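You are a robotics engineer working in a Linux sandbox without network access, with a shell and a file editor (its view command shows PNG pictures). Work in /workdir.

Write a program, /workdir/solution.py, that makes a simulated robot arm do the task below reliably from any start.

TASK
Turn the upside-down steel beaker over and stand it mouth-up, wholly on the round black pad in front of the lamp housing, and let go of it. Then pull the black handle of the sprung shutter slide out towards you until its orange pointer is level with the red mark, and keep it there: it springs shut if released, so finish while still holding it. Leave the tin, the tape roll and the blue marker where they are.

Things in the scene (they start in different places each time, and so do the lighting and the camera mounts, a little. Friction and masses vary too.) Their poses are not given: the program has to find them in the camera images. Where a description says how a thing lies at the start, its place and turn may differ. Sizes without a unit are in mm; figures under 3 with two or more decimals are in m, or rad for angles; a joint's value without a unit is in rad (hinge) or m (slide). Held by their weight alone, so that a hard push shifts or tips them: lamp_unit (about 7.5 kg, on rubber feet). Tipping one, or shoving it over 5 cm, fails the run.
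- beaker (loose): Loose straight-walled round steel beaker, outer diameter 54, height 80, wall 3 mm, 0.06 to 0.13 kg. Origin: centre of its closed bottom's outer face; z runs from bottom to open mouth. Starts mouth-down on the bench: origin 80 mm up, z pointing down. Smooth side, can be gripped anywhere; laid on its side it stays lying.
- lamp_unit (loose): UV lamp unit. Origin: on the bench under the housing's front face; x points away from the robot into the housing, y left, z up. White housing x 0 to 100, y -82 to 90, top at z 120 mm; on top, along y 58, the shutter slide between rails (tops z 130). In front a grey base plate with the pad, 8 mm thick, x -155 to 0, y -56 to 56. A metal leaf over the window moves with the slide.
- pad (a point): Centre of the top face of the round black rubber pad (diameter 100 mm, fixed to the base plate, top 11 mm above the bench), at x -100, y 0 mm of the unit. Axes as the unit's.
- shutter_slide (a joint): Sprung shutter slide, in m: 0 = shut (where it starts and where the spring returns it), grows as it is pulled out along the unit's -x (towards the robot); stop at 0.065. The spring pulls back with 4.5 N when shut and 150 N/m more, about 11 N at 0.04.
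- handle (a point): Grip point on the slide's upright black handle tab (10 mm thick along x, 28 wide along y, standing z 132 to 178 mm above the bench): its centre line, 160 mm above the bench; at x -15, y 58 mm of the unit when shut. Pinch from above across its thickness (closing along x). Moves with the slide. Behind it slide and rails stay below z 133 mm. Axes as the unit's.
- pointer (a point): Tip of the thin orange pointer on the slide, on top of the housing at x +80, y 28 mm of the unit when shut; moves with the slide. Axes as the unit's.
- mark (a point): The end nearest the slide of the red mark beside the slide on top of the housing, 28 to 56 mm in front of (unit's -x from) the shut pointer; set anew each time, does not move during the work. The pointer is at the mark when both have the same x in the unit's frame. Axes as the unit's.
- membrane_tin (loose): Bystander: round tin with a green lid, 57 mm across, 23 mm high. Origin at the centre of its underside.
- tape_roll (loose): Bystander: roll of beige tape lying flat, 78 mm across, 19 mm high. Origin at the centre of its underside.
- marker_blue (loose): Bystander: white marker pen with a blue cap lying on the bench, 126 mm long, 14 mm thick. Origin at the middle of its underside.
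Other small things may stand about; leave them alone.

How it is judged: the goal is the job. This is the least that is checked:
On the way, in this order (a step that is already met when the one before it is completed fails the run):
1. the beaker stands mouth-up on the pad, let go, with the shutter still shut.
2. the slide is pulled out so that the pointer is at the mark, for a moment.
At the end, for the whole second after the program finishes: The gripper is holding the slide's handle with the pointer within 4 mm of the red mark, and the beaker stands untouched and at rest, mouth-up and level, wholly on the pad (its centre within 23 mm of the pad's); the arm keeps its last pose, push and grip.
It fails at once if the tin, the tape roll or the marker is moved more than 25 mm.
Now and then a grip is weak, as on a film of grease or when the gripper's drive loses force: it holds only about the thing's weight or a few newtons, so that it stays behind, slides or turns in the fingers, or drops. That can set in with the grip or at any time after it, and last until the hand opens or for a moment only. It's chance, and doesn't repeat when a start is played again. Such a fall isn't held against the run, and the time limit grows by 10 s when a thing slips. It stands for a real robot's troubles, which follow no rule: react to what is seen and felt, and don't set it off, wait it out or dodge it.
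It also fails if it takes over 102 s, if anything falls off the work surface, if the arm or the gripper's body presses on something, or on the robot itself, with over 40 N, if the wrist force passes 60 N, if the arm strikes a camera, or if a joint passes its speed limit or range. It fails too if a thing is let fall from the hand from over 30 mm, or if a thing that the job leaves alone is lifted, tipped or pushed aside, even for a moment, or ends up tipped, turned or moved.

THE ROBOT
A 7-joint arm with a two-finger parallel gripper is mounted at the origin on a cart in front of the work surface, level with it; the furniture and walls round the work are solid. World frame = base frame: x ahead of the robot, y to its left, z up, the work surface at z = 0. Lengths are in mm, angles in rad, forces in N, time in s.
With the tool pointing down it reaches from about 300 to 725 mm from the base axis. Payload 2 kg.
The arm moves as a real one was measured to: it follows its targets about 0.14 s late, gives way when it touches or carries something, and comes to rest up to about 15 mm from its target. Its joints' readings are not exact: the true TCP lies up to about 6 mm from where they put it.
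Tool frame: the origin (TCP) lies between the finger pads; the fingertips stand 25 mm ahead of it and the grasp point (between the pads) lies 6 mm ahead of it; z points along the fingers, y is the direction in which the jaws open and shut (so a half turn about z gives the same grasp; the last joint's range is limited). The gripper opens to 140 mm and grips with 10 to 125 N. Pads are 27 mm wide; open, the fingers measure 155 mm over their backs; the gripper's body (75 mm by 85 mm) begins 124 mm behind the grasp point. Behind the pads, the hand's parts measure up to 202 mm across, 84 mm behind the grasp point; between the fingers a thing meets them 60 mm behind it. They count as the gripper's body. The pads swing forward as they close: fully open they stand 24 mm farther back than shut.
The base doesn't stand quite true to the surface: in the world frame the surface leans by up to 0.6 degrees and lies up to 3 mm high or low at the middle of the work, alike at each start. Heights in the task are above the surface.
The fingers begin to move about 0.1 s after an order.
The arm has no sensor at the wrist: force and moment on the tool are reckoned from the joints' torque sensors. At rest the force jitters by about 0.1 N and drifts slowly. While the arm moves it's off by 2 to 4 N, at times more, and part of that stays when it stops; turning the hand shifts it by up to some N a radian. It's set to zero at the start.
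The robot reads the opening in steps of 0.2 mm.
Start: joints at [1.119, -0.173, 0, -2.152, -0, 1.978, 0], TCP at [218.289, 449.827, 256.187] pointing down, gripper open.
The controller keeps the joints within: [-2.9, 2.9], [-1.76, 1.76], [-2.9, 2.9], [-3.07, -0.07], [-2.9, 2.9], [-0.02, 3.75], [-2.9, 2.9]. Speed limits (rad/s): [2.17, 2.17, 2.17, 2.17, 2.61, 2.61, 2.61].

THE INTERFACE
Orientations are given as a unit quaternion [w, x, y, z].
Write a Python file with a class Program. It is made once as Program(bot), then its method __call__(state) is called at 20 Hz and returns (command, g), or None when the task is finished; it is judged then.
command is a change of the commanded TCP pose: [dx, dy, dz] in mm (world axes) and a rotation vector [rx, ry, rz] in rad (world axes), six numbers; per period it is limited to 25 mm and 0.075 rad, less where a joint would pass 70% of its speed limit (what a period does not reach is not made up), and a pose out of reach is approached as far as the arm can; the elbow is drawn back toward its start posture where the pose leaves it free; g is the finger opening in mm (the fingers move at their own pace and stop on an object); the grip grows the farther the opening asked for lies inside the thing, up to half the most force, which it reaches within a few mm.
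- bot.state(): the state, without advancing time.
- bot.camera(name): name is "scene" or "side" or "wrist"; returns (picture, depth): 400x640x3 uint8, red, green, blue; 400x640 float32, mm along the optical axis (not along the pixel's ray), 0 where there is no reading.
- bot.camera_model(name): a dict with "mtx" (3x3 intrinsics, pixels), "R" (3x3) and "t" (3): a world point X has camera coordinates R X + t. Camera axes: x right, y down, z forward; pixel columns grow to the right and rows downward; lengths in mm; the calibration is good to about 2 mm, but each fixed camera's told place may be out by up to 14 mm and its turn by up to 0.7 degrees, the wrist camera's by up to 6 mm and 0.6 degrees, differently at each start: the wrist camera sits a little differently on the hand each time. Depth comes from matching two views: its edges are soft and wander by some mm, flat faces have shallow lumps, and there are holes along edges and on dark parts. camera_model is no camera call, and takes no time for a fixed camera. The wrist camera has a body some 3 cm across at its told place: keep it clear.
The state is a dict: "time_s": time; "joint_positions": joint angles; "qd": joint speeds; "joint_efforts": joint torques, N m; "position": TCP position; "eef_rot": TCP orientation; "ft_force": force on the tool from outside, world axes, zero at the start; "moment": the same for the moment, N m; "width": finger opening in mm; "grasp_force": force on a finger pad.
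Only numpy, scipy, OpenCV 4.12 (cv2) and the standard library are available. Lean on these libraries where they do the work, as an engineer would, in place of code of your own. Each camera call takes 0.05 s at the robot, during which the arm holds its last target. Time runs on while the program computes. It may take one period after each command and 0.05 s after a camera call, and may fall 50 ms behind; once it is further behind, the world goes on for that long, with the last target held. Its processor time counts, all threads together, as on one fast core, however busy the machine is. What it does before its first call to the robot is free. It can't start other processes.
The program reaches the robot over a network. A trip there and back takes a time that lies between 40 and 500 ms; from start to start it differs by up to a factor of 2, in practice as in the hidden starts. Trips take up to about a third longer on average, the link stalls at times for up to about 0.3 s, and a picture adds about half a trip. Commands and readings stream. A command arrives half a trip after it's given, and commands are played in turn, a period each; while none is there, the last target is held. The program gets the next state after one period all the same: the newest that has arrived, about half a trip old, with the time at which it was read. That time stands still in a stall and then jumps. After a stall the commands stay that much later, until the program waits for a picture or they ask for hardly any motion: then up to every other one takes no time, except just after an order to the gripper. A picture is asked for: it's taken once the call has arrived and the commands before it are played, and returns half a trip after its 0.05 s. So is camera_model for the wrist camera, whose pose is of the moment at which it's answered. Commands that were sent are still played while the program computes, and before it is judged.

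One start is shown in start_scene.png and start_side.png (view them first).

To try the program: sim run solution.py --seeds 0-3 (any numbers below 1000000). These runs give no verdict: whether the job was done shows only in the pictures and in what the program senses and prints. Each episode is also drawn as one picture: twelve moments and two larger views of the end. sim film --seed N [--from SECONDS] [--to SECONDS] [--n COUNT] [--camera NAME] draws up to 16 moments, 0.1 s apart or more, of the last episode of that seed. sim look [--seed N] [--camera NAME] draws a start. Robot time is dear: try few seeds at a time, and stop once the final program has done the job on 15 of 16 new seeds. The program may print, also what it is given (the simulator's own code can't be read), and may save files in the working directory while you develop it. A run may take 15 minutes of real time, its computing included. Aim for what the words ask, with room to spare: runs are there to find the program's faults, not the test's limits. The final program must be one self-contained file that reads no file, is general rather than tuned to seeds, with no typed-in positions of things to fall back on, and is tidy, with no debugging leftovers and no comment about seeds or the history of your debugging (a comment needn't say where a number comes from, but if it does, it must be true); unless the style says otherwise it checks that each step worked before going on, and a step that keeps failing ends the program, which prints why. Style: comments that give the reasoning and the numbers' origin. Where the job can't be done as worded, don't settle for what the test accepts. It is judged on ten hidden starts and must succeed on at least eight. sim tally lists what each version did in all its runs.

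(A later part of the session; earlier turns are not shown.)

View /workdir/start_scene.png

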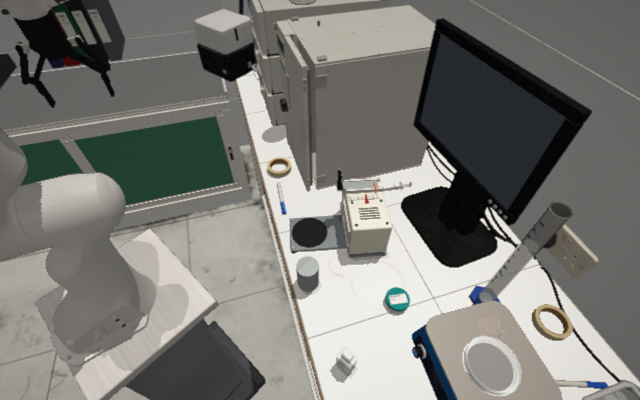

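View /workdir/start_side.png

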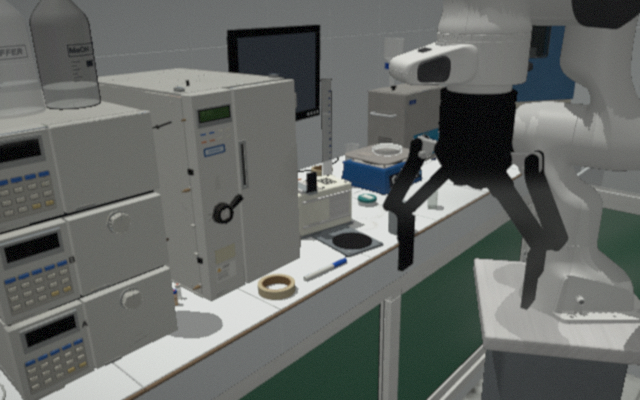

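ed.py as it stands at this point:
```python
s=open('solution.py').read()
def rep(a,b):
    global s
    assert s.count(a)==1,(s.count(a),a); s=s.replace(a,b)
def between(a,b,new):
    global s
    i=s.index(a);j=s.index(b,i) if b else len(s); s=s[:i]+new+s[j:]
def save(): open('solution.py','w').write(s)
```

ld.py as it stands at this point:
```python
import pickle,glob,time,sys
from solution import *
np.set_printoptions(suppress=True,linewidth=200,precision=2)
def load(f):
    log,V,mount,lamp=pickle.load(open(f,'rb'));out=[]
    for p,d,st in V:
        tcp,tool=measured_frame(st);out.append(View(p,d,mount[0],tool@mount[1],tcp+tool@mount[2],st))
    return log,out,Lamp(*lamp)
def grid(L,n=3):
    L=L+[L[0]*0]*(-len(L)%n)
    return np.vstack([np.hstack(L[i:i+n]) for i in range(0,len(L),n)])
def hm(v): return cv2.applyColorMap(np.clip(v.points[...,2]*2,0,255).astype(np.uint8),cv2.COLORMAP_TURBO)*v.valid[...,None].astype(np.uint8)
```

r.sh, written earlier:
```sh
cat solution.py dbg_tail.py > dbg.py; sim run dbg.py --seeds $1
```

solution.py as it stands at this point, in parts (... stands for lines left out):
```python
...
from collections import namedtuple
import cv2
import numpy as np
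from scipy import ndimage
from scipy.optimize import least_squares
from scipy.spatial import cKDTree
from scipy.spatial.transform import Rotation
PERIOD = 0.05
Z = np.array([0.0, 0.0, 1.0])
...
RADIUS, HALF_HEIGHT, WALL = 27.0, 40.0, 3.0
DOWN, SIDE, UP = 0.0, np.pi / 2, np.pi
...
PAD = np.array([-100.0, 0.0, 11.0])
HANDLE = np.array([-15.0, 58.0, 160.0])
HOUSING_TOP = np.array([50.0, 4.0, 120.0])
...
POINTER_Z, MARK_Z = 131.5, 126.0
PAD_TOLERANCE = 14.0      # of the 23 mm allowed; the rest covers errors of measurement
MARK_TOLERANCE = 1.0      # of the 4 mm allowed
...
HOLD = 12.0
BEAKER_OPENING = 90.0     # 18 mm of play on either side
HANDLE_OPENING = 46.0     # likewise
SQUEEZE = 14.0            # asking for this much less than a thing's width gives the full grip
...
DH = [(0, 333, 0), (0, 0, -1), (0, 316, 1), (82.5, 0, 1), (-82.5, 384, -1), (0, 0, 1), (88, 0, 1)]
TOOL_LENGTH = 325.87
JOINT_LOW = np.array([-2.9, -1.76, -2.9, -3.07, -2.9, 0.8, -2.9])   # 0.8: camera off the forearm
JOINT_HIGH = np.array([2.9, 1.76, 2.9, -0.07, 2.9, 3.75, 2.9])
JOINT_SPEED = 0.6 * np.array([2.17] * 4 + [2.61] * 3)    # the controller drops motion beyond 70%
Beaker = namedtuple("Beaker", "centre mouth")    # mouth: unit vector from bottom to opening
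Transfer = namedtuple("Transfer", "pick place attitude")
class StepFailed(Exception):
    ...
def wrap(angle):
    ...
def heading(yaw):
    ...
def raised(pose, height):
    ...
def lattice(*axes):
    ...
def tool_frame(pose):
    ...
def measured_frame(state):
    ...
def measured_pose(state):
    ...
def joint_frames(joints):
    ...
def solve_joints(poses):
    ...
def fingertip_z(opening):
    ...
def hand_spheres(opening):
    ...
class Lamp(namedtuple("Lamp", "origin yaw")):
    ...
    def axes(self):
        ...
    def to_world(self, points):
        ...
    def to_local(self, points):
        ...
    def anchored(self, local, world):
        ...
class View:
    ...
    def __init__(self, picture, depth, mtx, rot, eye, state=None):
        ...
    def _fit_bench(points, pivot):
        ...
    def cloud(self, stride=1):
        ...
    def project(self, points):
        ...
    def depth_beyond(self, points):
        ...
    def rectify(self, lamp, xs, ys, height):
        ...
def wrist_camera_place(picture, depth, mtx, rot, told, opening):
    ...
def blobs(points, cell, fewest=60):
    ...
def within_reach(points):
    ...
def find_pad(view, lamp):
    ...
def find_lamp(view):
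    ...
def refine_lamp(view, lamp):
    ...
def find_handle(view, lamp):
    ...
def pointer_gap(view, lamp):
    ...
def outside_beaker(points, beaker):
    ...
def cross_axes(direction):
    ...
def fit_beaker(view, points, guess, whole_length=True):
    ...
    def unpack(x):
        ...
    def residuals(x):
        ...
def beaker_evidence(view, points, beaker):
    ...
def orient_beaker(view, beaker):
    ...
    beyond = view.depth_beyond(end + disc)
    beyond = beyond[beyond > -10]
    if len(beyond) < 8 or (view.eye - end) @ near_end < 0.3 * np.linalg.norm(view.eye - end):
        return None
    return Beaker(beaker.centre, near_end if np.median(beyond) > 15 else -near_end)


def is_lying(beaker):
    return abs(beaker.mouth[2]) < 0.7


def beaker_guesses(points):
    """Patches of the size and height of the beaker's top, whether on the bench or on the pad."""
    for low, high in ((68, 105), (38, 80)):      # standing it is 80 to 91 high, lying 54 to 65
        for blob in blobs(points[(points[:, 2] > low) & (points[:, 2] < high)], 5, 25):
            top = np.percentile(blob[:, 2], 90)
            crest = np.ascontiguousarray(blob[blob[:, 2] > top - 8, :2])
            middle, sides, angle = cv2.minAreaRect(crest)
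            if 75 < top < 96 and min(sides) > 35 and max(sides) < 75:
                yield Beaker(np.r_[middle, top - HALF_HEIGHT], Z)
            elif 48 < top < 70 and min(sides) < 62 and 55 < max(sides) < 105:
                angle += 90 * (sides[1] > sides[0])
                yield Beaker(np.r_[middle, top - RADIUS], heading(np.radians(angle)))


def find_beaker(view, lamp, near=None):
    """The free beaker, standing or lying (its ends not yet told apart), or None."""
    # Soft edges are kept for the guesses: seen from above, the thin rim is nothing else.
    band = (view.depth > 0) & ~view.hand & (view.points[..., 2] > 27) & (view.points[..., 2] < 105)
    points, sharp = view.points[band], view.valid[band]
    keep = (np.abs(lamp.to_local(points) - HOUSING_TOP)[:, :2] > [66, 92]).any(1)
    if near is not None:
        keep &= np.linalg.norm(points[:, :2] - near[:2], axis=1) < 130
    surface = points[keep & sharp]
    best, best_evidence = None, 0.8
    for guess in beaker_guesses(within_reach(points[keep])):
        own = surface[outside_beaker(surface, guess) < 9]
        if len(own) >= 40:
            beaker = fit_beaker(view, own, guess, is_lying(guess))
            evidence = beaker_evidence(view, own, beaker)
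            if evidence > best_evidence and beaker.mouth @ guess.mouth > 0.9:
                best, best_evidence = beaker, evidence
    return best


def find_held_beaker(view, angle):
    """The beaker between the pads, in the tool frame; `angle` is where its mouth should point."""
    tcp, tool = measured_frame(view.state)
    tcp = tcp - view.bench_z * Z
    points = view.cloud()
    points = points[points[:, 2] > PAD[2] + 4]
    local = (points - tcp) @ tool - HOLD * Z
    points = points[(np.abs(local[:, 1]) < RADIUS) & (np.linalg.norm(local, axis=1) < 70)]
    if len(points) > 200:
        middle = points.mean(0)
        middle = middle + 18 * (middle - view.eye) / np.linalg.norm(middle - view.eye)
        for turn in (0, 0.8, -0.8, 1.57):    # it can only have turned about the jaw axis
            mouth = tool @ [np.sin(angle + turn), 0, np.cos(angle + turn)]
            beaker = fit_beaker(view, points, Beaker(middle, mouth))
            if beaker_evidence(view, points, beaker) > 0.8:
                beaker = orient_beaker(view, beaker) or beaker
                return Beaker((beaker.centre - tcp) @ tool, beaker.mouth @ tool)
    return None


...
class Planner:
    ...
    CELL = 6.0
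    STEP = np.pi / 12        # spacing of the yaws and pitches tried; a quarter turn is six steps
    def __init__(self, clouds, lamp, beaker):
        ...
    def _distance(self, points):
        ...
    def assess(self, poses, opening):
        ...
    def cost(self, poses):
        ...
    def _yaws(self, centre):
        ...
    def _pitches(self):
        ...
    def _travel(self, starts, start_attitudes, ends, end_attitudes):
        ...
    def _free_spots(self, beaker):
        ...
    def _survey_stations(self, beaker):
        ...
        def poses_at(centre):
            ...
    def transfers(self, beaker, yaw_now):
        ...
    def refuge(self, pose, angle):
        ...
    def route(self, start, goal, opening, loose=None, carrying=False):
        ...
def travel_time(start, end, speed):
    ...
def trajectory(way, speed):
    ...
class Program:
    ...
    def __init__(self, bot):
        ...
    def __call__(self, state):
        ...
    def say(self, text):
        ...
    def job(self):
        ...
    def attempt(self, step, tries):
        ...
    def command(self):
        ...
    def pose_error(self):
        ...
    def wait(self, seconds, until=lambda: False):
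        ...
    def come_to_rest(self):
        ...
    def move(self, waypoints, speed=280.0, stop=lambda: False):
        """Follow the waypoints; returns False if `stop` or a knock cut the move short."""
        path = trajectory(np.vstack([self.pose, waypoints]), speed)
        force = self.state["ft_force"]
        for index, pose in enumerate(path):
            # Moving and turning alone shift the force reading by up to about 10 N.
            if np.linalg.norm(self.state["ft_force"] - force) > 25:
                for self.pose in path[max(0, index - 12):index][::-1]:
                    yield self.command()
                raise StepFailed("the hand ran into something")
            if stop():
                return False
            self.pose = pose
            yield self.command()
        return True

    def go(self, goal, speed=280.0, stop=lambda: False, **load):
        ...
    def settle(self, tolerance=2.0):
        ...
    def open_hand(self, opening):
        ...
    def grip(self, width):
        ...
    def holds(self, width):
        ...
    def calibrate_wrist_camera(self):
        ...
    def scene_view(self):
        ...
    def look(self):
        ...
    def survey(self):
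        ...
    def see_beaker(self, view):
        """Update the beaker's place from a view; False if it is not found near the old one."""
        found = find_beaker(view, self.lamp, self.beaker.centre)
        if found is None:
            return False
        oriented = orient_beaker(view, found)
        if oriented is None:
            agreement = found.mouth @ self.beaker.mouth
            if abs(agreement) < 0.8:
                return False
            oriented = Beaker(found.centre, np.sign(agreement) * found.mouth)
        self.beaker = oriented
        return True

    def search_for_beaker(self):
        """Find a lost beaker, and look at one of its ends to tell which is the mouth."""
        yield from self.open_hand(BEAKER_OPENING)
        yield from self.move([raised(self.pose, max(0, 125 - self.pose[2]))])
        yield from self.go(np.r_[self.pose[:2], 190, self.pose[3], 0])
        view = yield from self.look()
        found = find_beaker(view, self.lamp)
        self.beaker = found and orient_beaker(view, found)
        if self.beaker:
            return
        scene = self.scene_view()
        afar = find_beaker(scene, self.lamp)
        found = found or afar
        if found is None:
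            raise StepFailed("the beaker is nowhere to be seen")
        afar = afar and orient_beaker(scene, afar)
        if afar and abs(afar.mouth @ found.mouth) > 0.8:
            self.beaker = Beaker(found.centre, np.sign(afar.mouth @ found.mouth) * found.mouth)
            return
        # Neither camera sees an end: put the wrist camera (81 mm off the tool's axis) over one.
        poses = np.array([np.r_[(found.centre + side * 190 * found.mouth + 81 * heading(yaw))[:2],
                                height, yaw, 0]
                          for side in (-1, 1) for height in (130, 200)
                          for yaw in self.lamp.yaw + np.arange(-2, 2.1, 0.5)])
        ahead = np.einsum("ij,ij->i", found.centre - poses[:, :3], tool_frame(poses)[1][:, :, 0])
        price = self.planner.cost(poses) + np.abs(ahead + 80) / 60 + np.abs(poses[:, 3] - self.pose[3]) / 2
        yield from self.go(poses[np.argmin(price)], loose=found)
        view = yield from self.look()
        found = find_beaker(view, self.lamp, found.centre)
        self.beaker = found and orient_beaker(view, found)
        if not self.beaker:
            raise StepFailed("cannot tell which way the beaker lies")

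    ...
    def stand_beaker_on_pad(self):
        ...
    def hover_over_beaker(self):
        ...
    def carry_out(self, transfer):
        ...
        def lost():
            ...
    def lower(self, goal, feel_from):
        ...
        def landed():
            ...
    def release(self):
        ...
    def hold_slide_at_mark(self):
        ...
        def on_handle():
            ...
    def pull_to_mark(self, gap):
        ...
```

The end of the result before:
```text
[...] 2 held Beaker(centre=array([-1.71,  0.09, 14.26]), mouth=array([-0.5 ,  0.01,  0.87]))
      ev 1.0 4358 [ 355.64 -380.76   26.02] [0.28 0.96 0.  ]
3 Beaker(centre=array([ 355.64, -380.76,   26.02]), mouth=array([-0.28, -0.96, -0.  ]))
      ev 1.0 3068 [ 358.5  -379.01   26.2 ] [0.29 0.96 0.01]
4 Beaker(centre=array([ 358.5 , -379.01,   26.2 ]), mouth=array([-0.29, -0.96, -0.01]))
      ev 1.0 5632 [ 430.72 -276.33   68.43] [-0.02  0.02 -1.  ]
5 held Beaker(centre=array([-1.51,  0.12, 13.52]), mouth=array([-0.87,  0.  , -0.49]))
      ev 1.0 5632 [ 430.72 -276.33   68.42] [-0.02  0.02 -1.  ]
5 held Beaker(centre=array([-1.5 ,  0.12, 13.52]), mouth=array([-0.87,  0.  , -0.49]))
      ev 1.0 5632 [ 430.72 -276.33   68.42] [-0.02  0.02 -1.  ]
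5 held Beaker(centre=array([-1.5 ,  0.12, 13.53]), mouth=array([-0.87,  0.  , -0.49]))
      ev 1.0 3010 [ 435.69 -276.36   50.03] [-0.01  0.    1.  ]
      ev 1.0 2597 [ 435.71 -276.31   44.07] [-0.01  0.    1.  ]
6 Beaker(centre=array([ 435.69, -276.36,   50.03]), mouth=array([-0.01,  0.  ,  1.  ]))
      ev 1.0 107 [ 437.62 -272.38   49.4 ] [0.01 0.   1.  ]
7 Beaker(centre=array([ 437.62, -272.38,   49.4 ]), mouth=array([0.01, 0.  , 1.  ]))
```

```bash
cd /workdir; python3 - <<'E'
from ed import *
rep("""    for low, high in ((68, 105), (38, 80)):      # standing it is 80 to 91 high, lying 54 to 65
""","""    # Standing, it reaches 80 to 91 mm; lying, 54 to 65.
    for standing, low, high in ((True, 68, 105), (False, 38, 80)):
""")
rep("if 75 < top < 96 and","if standing and 75 < top < 96 and")
rep("best, best_evidence = None, 0.8","best, best_evidence = None, 0.86")
rep("""            mouth = tool @ [np.sin(angle + turn), 0, np.cos(angle + turn)]
            beaker = fit_beaker(view, points, Beaker(middle, mouth))
""","""            mouth = Rotation.from_rotvec(turn * tool[:, 1]).apply(expected)
            beaker = fit_beaker(view, points, Beaker(middle, mouth))
""")
rep("        middle = points.mean(0)\n","        expected = tool @ [np.sin(angle), 0, np.cos(angle)]\n        middle = points.mean(0)              # of the near side; the axis lies behind it\n")
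rep("""                beaker = orient_beaker(view, beaker) or beaker
""","""                beaker = orient_beaker(view, beaker) or facing(beaker, expected)
""")
rep("def is_lying",'''def facing(beaker, direction):
    """The same beaker with its mouth taken to be the end nearer to a direction."""
    return Beaker(beaker.centre, np.copysign(1, beaker.mouth @ direction) * beaker.mouth)


def is_lying''')
between("        if oriented is None:\n","        return True\n\n    def search",'''        if oriented is None and abs(found.mouth @ self.beaker.mouth) < 0.8:
            return False
        self.beaker = oriented or facing(found, self.beaker.mouth)
''')
rep("Beaker(found.centre, np.sign(afar.mouth @ found.mouth) * found.mouth)","facing(found, afar.mouth)")
save()
E
rm data/r_*; sh r.sh 0-3
```

```text
seed 0: ran (52.62 s, 0.27 s of it while the program computed)
  peaks (forces smoothed over 0.04 s; joint_speed as a share of its limit): {'wrist_N': 11.75, 'joint_speed': 0.59}
  printed:
    data/r_1799215687055923.pkl
      4.1 s  see True [ 383.15 -340.18   39.89] [ 0.01  0.   -1.  ] bench 0.8
      6.2 s  see True [ 384.45 -338.02   39.74] [ 0.  0. -1.] bench 2.0
      6.2 s  [ 384.45 -338.02   39.74    0.84    0.52] -> [ 353.15 -380.18   27.      1.27   -1.05] -1.57 clr (array([24.16, 25.  ]), array([0.6 , 0.69]))
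      9.2 s  settled 2.0 [-2.05  0.76  0.   -0.    0.01 -0.  ]
       held (array([-1.88,  0.12, 14.1 ]), array([-0.5 ,  0.  ,  0.87]), -0.1) 52.48 62.2
     16.3 s  settled 1.4 [ 2.42 -1.97 -0.51 -0.01 -0.    0.  ]
     17.9 s  release [-0.22  0.51 -2.01  0.01 -0.    0.  ] F [-3.72 -2.13 -1.31] z 25.4
     20.5 s  see True [ 356.03 -381.42   26.06] [-0.29 -0.96 -0.01] bench 3.4
     24.3 s  see True [ 359.44 -379.71   26.21] [-0.3  -0.95 -0.01] bench 3.4
     24.3 s  [ 359.44 -379.71   26.21    1.26    0.52] -> [ 434.45 -274.74   51.      1.53   -1.05] 3.14 clr (array([25., 25.]), array([0.36, 0.66]))
     26.6 s  settled 1.3 [-1.95 -0.82  1.56 -0.   -0.    0.  ]
       held (array([-1.01,  0.27, 12.77]), array([-0.87, -0.  , -0.49]), 0.8) 51.66 62.9
     34.0 s  settled 1.0 [ 2.04  0.24 -0.76 -0.   -0.01 -0.01]
     35.3 s  release [-0.93  1.13 -1.99  0.01 -0.   -0.01] F [-3.53 -1.54  1.25] z 54.2
     38.1 s  see True [ 436.49 -275.92   50.02] [-0.01 -0.    1.  ] bench 2.7
     38.1 s  the beaker stands mouth-up, 2.4 mm from the pad's centre
       gap 44.13 t 41.7 [ 0.29  1.06 -0.83] 45.92 0.0
     41.7 s  the mark is 44.1 mm from the pointer
     44.6 s  settled 2.0 [-2.46 -0.27  2.07 -0.01  0.    0.  ]
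       gap 17.96 t 48.0 [ 8.45 -4.64 -1.98] 8.200000000000001 61.2
       gap 3.83 t 49.4 [10.88 -4.5  -2.21] 8.200000000000001 61.9
       gap 0.94 t 50.5 [11.69 -5.7  -2.13] 8.200000000000001 62.1
       gap 0.98 t 51.2 [11.63 -5.6  -2.25] 8.200000000000001 62.1
     51.2 s  holding the pointer +1.0 mm from the mark
     51.2 s  done
seed 1: ran (52.66 s, 0.29 s of it while the program computed)
  peaks (forces smoothed over 0.04 s; joint_speed as a share of its limit): {'wrist_N': 9.41, 'joint_speed': 0.66}
  printed:
    data/r_1799215687058203.pkl
      3.9 s  see True [ 336.96 -363.24   40.14] [ 0.01  0.01 -1.  ] bench -1.4
      8.2 s  see True [ 333.28 -366.75   40.17] [-0.  0. -1.] bench -0.3
      8.2 s  [ 333.28 -366.75   40.17   -1.61    0.79] -> [ 386.96 -363.24   27.     -1.28   -0.79] -1.57 clr (array([25., 25.]), array([0.39, 0.54]))
     10.5 s  settled 1.4 [ 0.36 -1.52  1.27 -0.   -0.    0.  ]
       held (array([-0.3 ,  0.55, 13.66]), array([-0.7 ,  0.01,  0.71]), 0.2) 51.824000000000005 63.3
     17.6 s  settled 1.2 [ 0.1   0.9   2.32  0.01 -0.    0.  ]
     18.9 s  release [ 2.03 -1.47 -1.97 -0.   -0.   -0.  ] F [-4.92  1.24  4.64] z 28.1
     21.1 s  see True [ 387.09 -361.27   26.34] [-0.3   0.95 -0.01] bench 3.7
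     23.9 s  see True [ 384.99 -362.37   26.38] [-0.3   0.95 -0.01] bench -0.2
     23.9 s  [ 384.99 -362.37   26.38   -1.27    0.52] -> [ 432.16 -228.87   51.     -2.32   -1.05] 3.14 clr (array([25.  , 24.64]), array([0.52, 0.81]))
     26.3 s  settled 1.5 [ 1.26 -0.39 -1.82  0.   -0.    0.  ]
       held (array([-0.41,  0.49, 13.66]), array([-0.87, -0.01, -0.49]), 0.5) 51.66 62.6
     33.2 s  settled 0.8 [ 1.52 -2.18  1.58  0.   -0.02 -0.01]
     34.4 s  release [ 2.75 -2.73 -1.92  0.   -0.   -0.  ] F [-6.62  3.13  5.89] z 54.2
     36.8 s  see True [ 429.58 -226.06   50.73] [-0.  0.  1.] bench 2.3
     36.8 s  the beaker stands mouth-up, 3.8 mm from the pad's centre
       gap 30.76 t 42.4 [-0.5  -0.05  0.83] 45.92 0.0
     42.4 s  the mark is 30.8 mm from the pointer
     44.3 s  settled 1.0 [-1.18 -1.83  1.32 -0.01 -0.    0.01]
       gap 17.88 t 47.1 [ 6.44 -3.14  0.65] 8.364 60.7
       gap 3.57 t 48.4 [10.06 -2.67  1.11] 8.364 60.8
       gap 1.01 t 49.5 [10.65 -3.3   1.68] 8.200000000000001 60.8
       gap 0.25 t 50.6 [10.41 -3.43  1.57] 8.200000000000001 60.8
       gap 0.24 t 51.2 [10.47 -3.65  1.9 ] 8.200000000000001 60.8
     51.2 s  holding the pointer +0.2 mm from the mark
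     51.2 s  done
seed 2: ran (56.31 s, 0.27 s of it while the program computed)
  peaks (forces smoothed over 0.04 s; joint_speed as a share of its limit): {'wrist_N': 13.06, 'joint_speed': 0.64}
  printed:
    data/r_1799215687068927.pkl
      4.4 s  see True [ 390.86 -397.34   40.24] [ 0.01 -0.01 -1.  ] bench -1.7
      9.4 s  see True [ 393.73 -395.27   40.31] [-0. -0. -1.] bench 3.8
      9.4 s  [ 393.73 -395.27   40.31   -2.36   -0.79] -> [ 370.86 -377.34   27.     -1.58    0.79] 1.57 clr (array([25.  , 14.64]), array([1.13, 0.39]))
     11.5 s  settled 1.2 [-1.7  -1.75  0.78 -0.   -0.    0.  ]
       held (array([ 2.22,  0.45, 14.33]), array([0.7 , 0.  , 0.71]), -0.4) 51.988 62.6
     18.6 s  settled 1.3 [ 2.1  -2.26  0.13 -0.01 -0.   -0.  ]
     19.8 s  release [-0.21  0.88 -2.36  0.01  0.   -0.  ] F [-2.45  0.73  0.43] z 27.2
     22.6 s  see True [ 371.9  -379.42   26.39] [-0.01 -1.   -0.01] bench 1.1
     26.2 s  see True [ 375.04 -376.71   26.47] [-0.02 -1.   -0.01] bench 4.3
     26.2 s  [ 375.04 -376.71   26.47   -1.59   -0.79] -> [ 411.49 -263.32   51.     -1.62    0.79] 3.14 clr (array([20.79, 25.  ]), array([0.7 , 0.44]))
     28.5 s  settled 1.4 [-0.27 -0.64  1.93 -0.    0.01 -0.01]
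       held (array([ 0.07,  0.31, 13.39]), array([ 0.72,  0.01, -0.7 ]), -0.7) 51.824000000000005 63.2
     36.4 s  settled 1.2 [ 2.22 -1.72  0.54 -0.01 -0.   -0.  ]
     37.4 s  release [ 0.96  1.14 -2.18  0.01 -0.    0.  ] F [-2.41  1.74  2.05] z 53.7
     40.3 s  see True [ 411.54 -264.9    50.27] [-0.01  0.01  1.  ] bench 0.2
     40.3 s  the beaker stands mouth-up, 1.6 mm from the pad's centre
       gap 52.36 t 44.5 [ 0.11 -1.25 -0.33] 45.92 0.0
     44.5 s  the mark is 52.4 mm from the pointer
     47.3 s  settled 1.9 [-1.93  1.25  1.77  0.    0.   -0.  ]
       gap 19.95 t 50.6 [ 8.87 -4.97 -2.54] 8.200000000000001 60.8
       gap 3.69 t 52.1 [11.44 -6.38 -3.7 ] 8.200000000000001 60.9
       gap 1.03 t 53.2 [11.44 -7.38 -4.09] 8.200000000000001 61.0
       gap 0.31 t 54.2 [11.33 -7.05 -3.7 ] 8.200000000000001 61.0
       gap 0.25 t 54.9 [11.33 -7.05 -3.77] 8.200000000000001 61.1
     54.9 s  holding the pointer +0.3 mm from the mark
     54.9 s  done
seed 3: ran (51.78 s, 0.23 s of it while the program computed)
  peaks (forces smoothed over 0.04 s; joint_speed as a share of its limit): {'wrist_N': 11.97, 'joint_speed': 0.64}
  printed:
    data/r_1799215687052908.pkl
      4.4 s  see True [ 354.68 -289.36   39.76] [-0.  0. -1.] bench 0.1
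      8.0 s  see True [ 355.1  -294.28   39.68] [ 0.01  0.   -1.  ] bench 2.9
      8.0 s  [ 355.1  -294.28   39.68    1.41   -1.05] -> [ 364.68 -439.36   27.      1.22    0.52] 1.57 clr (array([25., 25.]), array([0.53, 0.39]))
     10.5 s  settled 1.5 [ 1.78 -0.95 -1.73 -0.   -0.    0.  ]
       held (array([ 1.93, -0.26, 14.49]), array([ 0.86, -0.  ,  0.51]), -0.5) 51.496 63.2
     18.0 s  settled 1.1 [ 0.1  -2.3   0.98  0.    0.   -0.01]
     19.6 s  release [ 0.38 -0.66 -2.   -0.    0.   -0.  ] F [-0.57 -0.92  2.61] z 27.5
     21.9 s  see True [ 365.47 -438.98   26.28] [ 0.34  0.94 -0.01] bench 3.8
     25.0 s  see True [ 362.82 -440.87   26.11] [ 0.34  0.94 -0.01] bench 3.2
     25.0 s  [ 362.82 -440.87   26.11    1.22   -0.79] -> [ 434.62 -206.56   51.      0.6     0.79] 3.14 clr (array([25., 25.]), array([0.78, 0.43]))
     27.5 s  settled 1.6 [ 1.62 -1.88 -1.16 -0.   -0.    0.  ]
       held (array([ 1.16, -0.16, 14.46]), array([ 0.71,  0.01, -0.7 ]), -0.5) 51.66 63.1
     34.0 s  settled 1.1 [ 0.49  0.24  2.29  0.   -0.01 -0.  ]
     35.4 s  release [-0.14 -3.49 -1.99 -0.01  0.01 -0.  ] F [-1.23 -1.02  2.67] z 53.1
     38.1 s  see True [ 434.9  -202.64   49.85] [-0.01 -0.    1.  ] bench 1.6
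     38.1 s  the beaker stands mouth-up, 3.9 mm from the pad's centre
       gap 48.31 t 40.6 [-0.81 -1.15 -1.21] 45.92 0.0
     40.6 s  the mark is 48.3 mm from the pointer
     42.6 s  settled 1.1 [-0.66 -1.9   1.07 -0.01 -0.   -0.01]
       gap 21.54 t 45.8 [ 7.76 -3.78 -2.09] 8.200000000000001 60.8
       gap 4.45 t 47.4 [11.08 -5.99 -2.11] 8.200000000000001 61.1
       gap 1.21 t 48.6 [11.36 -5.91 -2.6 ] 8.200000000000001 61.3
       gap 0.44 t 49.7 [11.73 -6.26 -2.47] 8.200000000000001 61.4
       gap 0.46 t 50.4 [11.81 -6.18 -2.48] 8.200000000000001 61.4
     50.4 s  holding the pointer +0.5 mm from the mark
     50.4 s  done
seed 0 drawn, picture: /workdir/pics/film_14_0.png
seed 1 drawn, picture: /workdir/pics/film_14_1.png
seed 2 drawn, picture: /workdir/pics/film_14_2.png
seed 3 drawn, picture: /workdir/pics/film_14_3.png
4 run
```

View /workdir/pics/film_14_2.png

```bash
cd /workdir; python3 - <<'E'
from ld import *
ims=[]
for f in sorted(glob.glob('data/r_*')):
    log,V,L=load(f)
    h=[v for v in V if 40<v.state['width']<50][-1]
    g=[st for st,*_ in log if st['width']<9 and st['grasp_force']>55][0]
    print('mark dist',pointer_gap(h,L),'hand travel',L.to_local(measured_pose(g)[:3])-L.to_local(measured_pose(log[-1][0])[:3]),'final gap',pointer_gap(V[-1],L))
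    for v in (h,V[-1]): ims.append(v.rectify(L,np.arange(0,100,.25),np.arange(-10,70,.25),131)[...,::-1])
cv2.imwrite('pics/a.png',grid(ims,4))
E
```

View /workdir/pics/a.png

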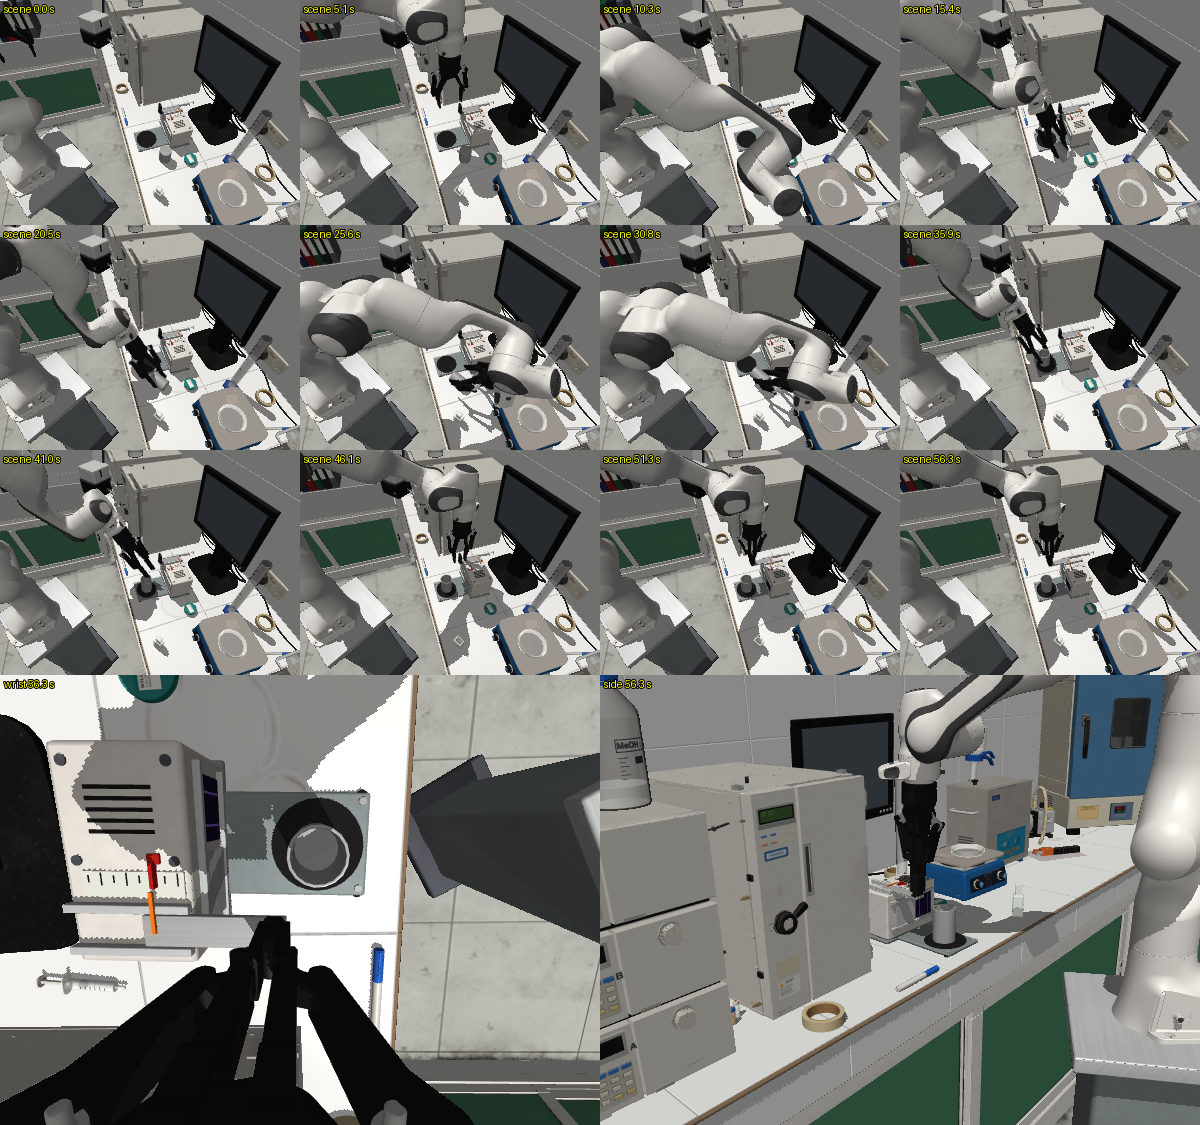

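```text
mark dist 48.31334422657952 hand travel [48.39  0.27  0.55] final gap 0.46475959655307264
mark dist 44.13494371482176 hand travel [43.34 -2.41  0.51] final gap 0.9823705706058661
mark dist 30.757396449704146 hand travel [30.86  0.52  0.38] final gap 0.23863636363636687
mark dist 52.36441839893852 hand travel [52.47  0.59  0.51] final gap 0.2548032994923872
```

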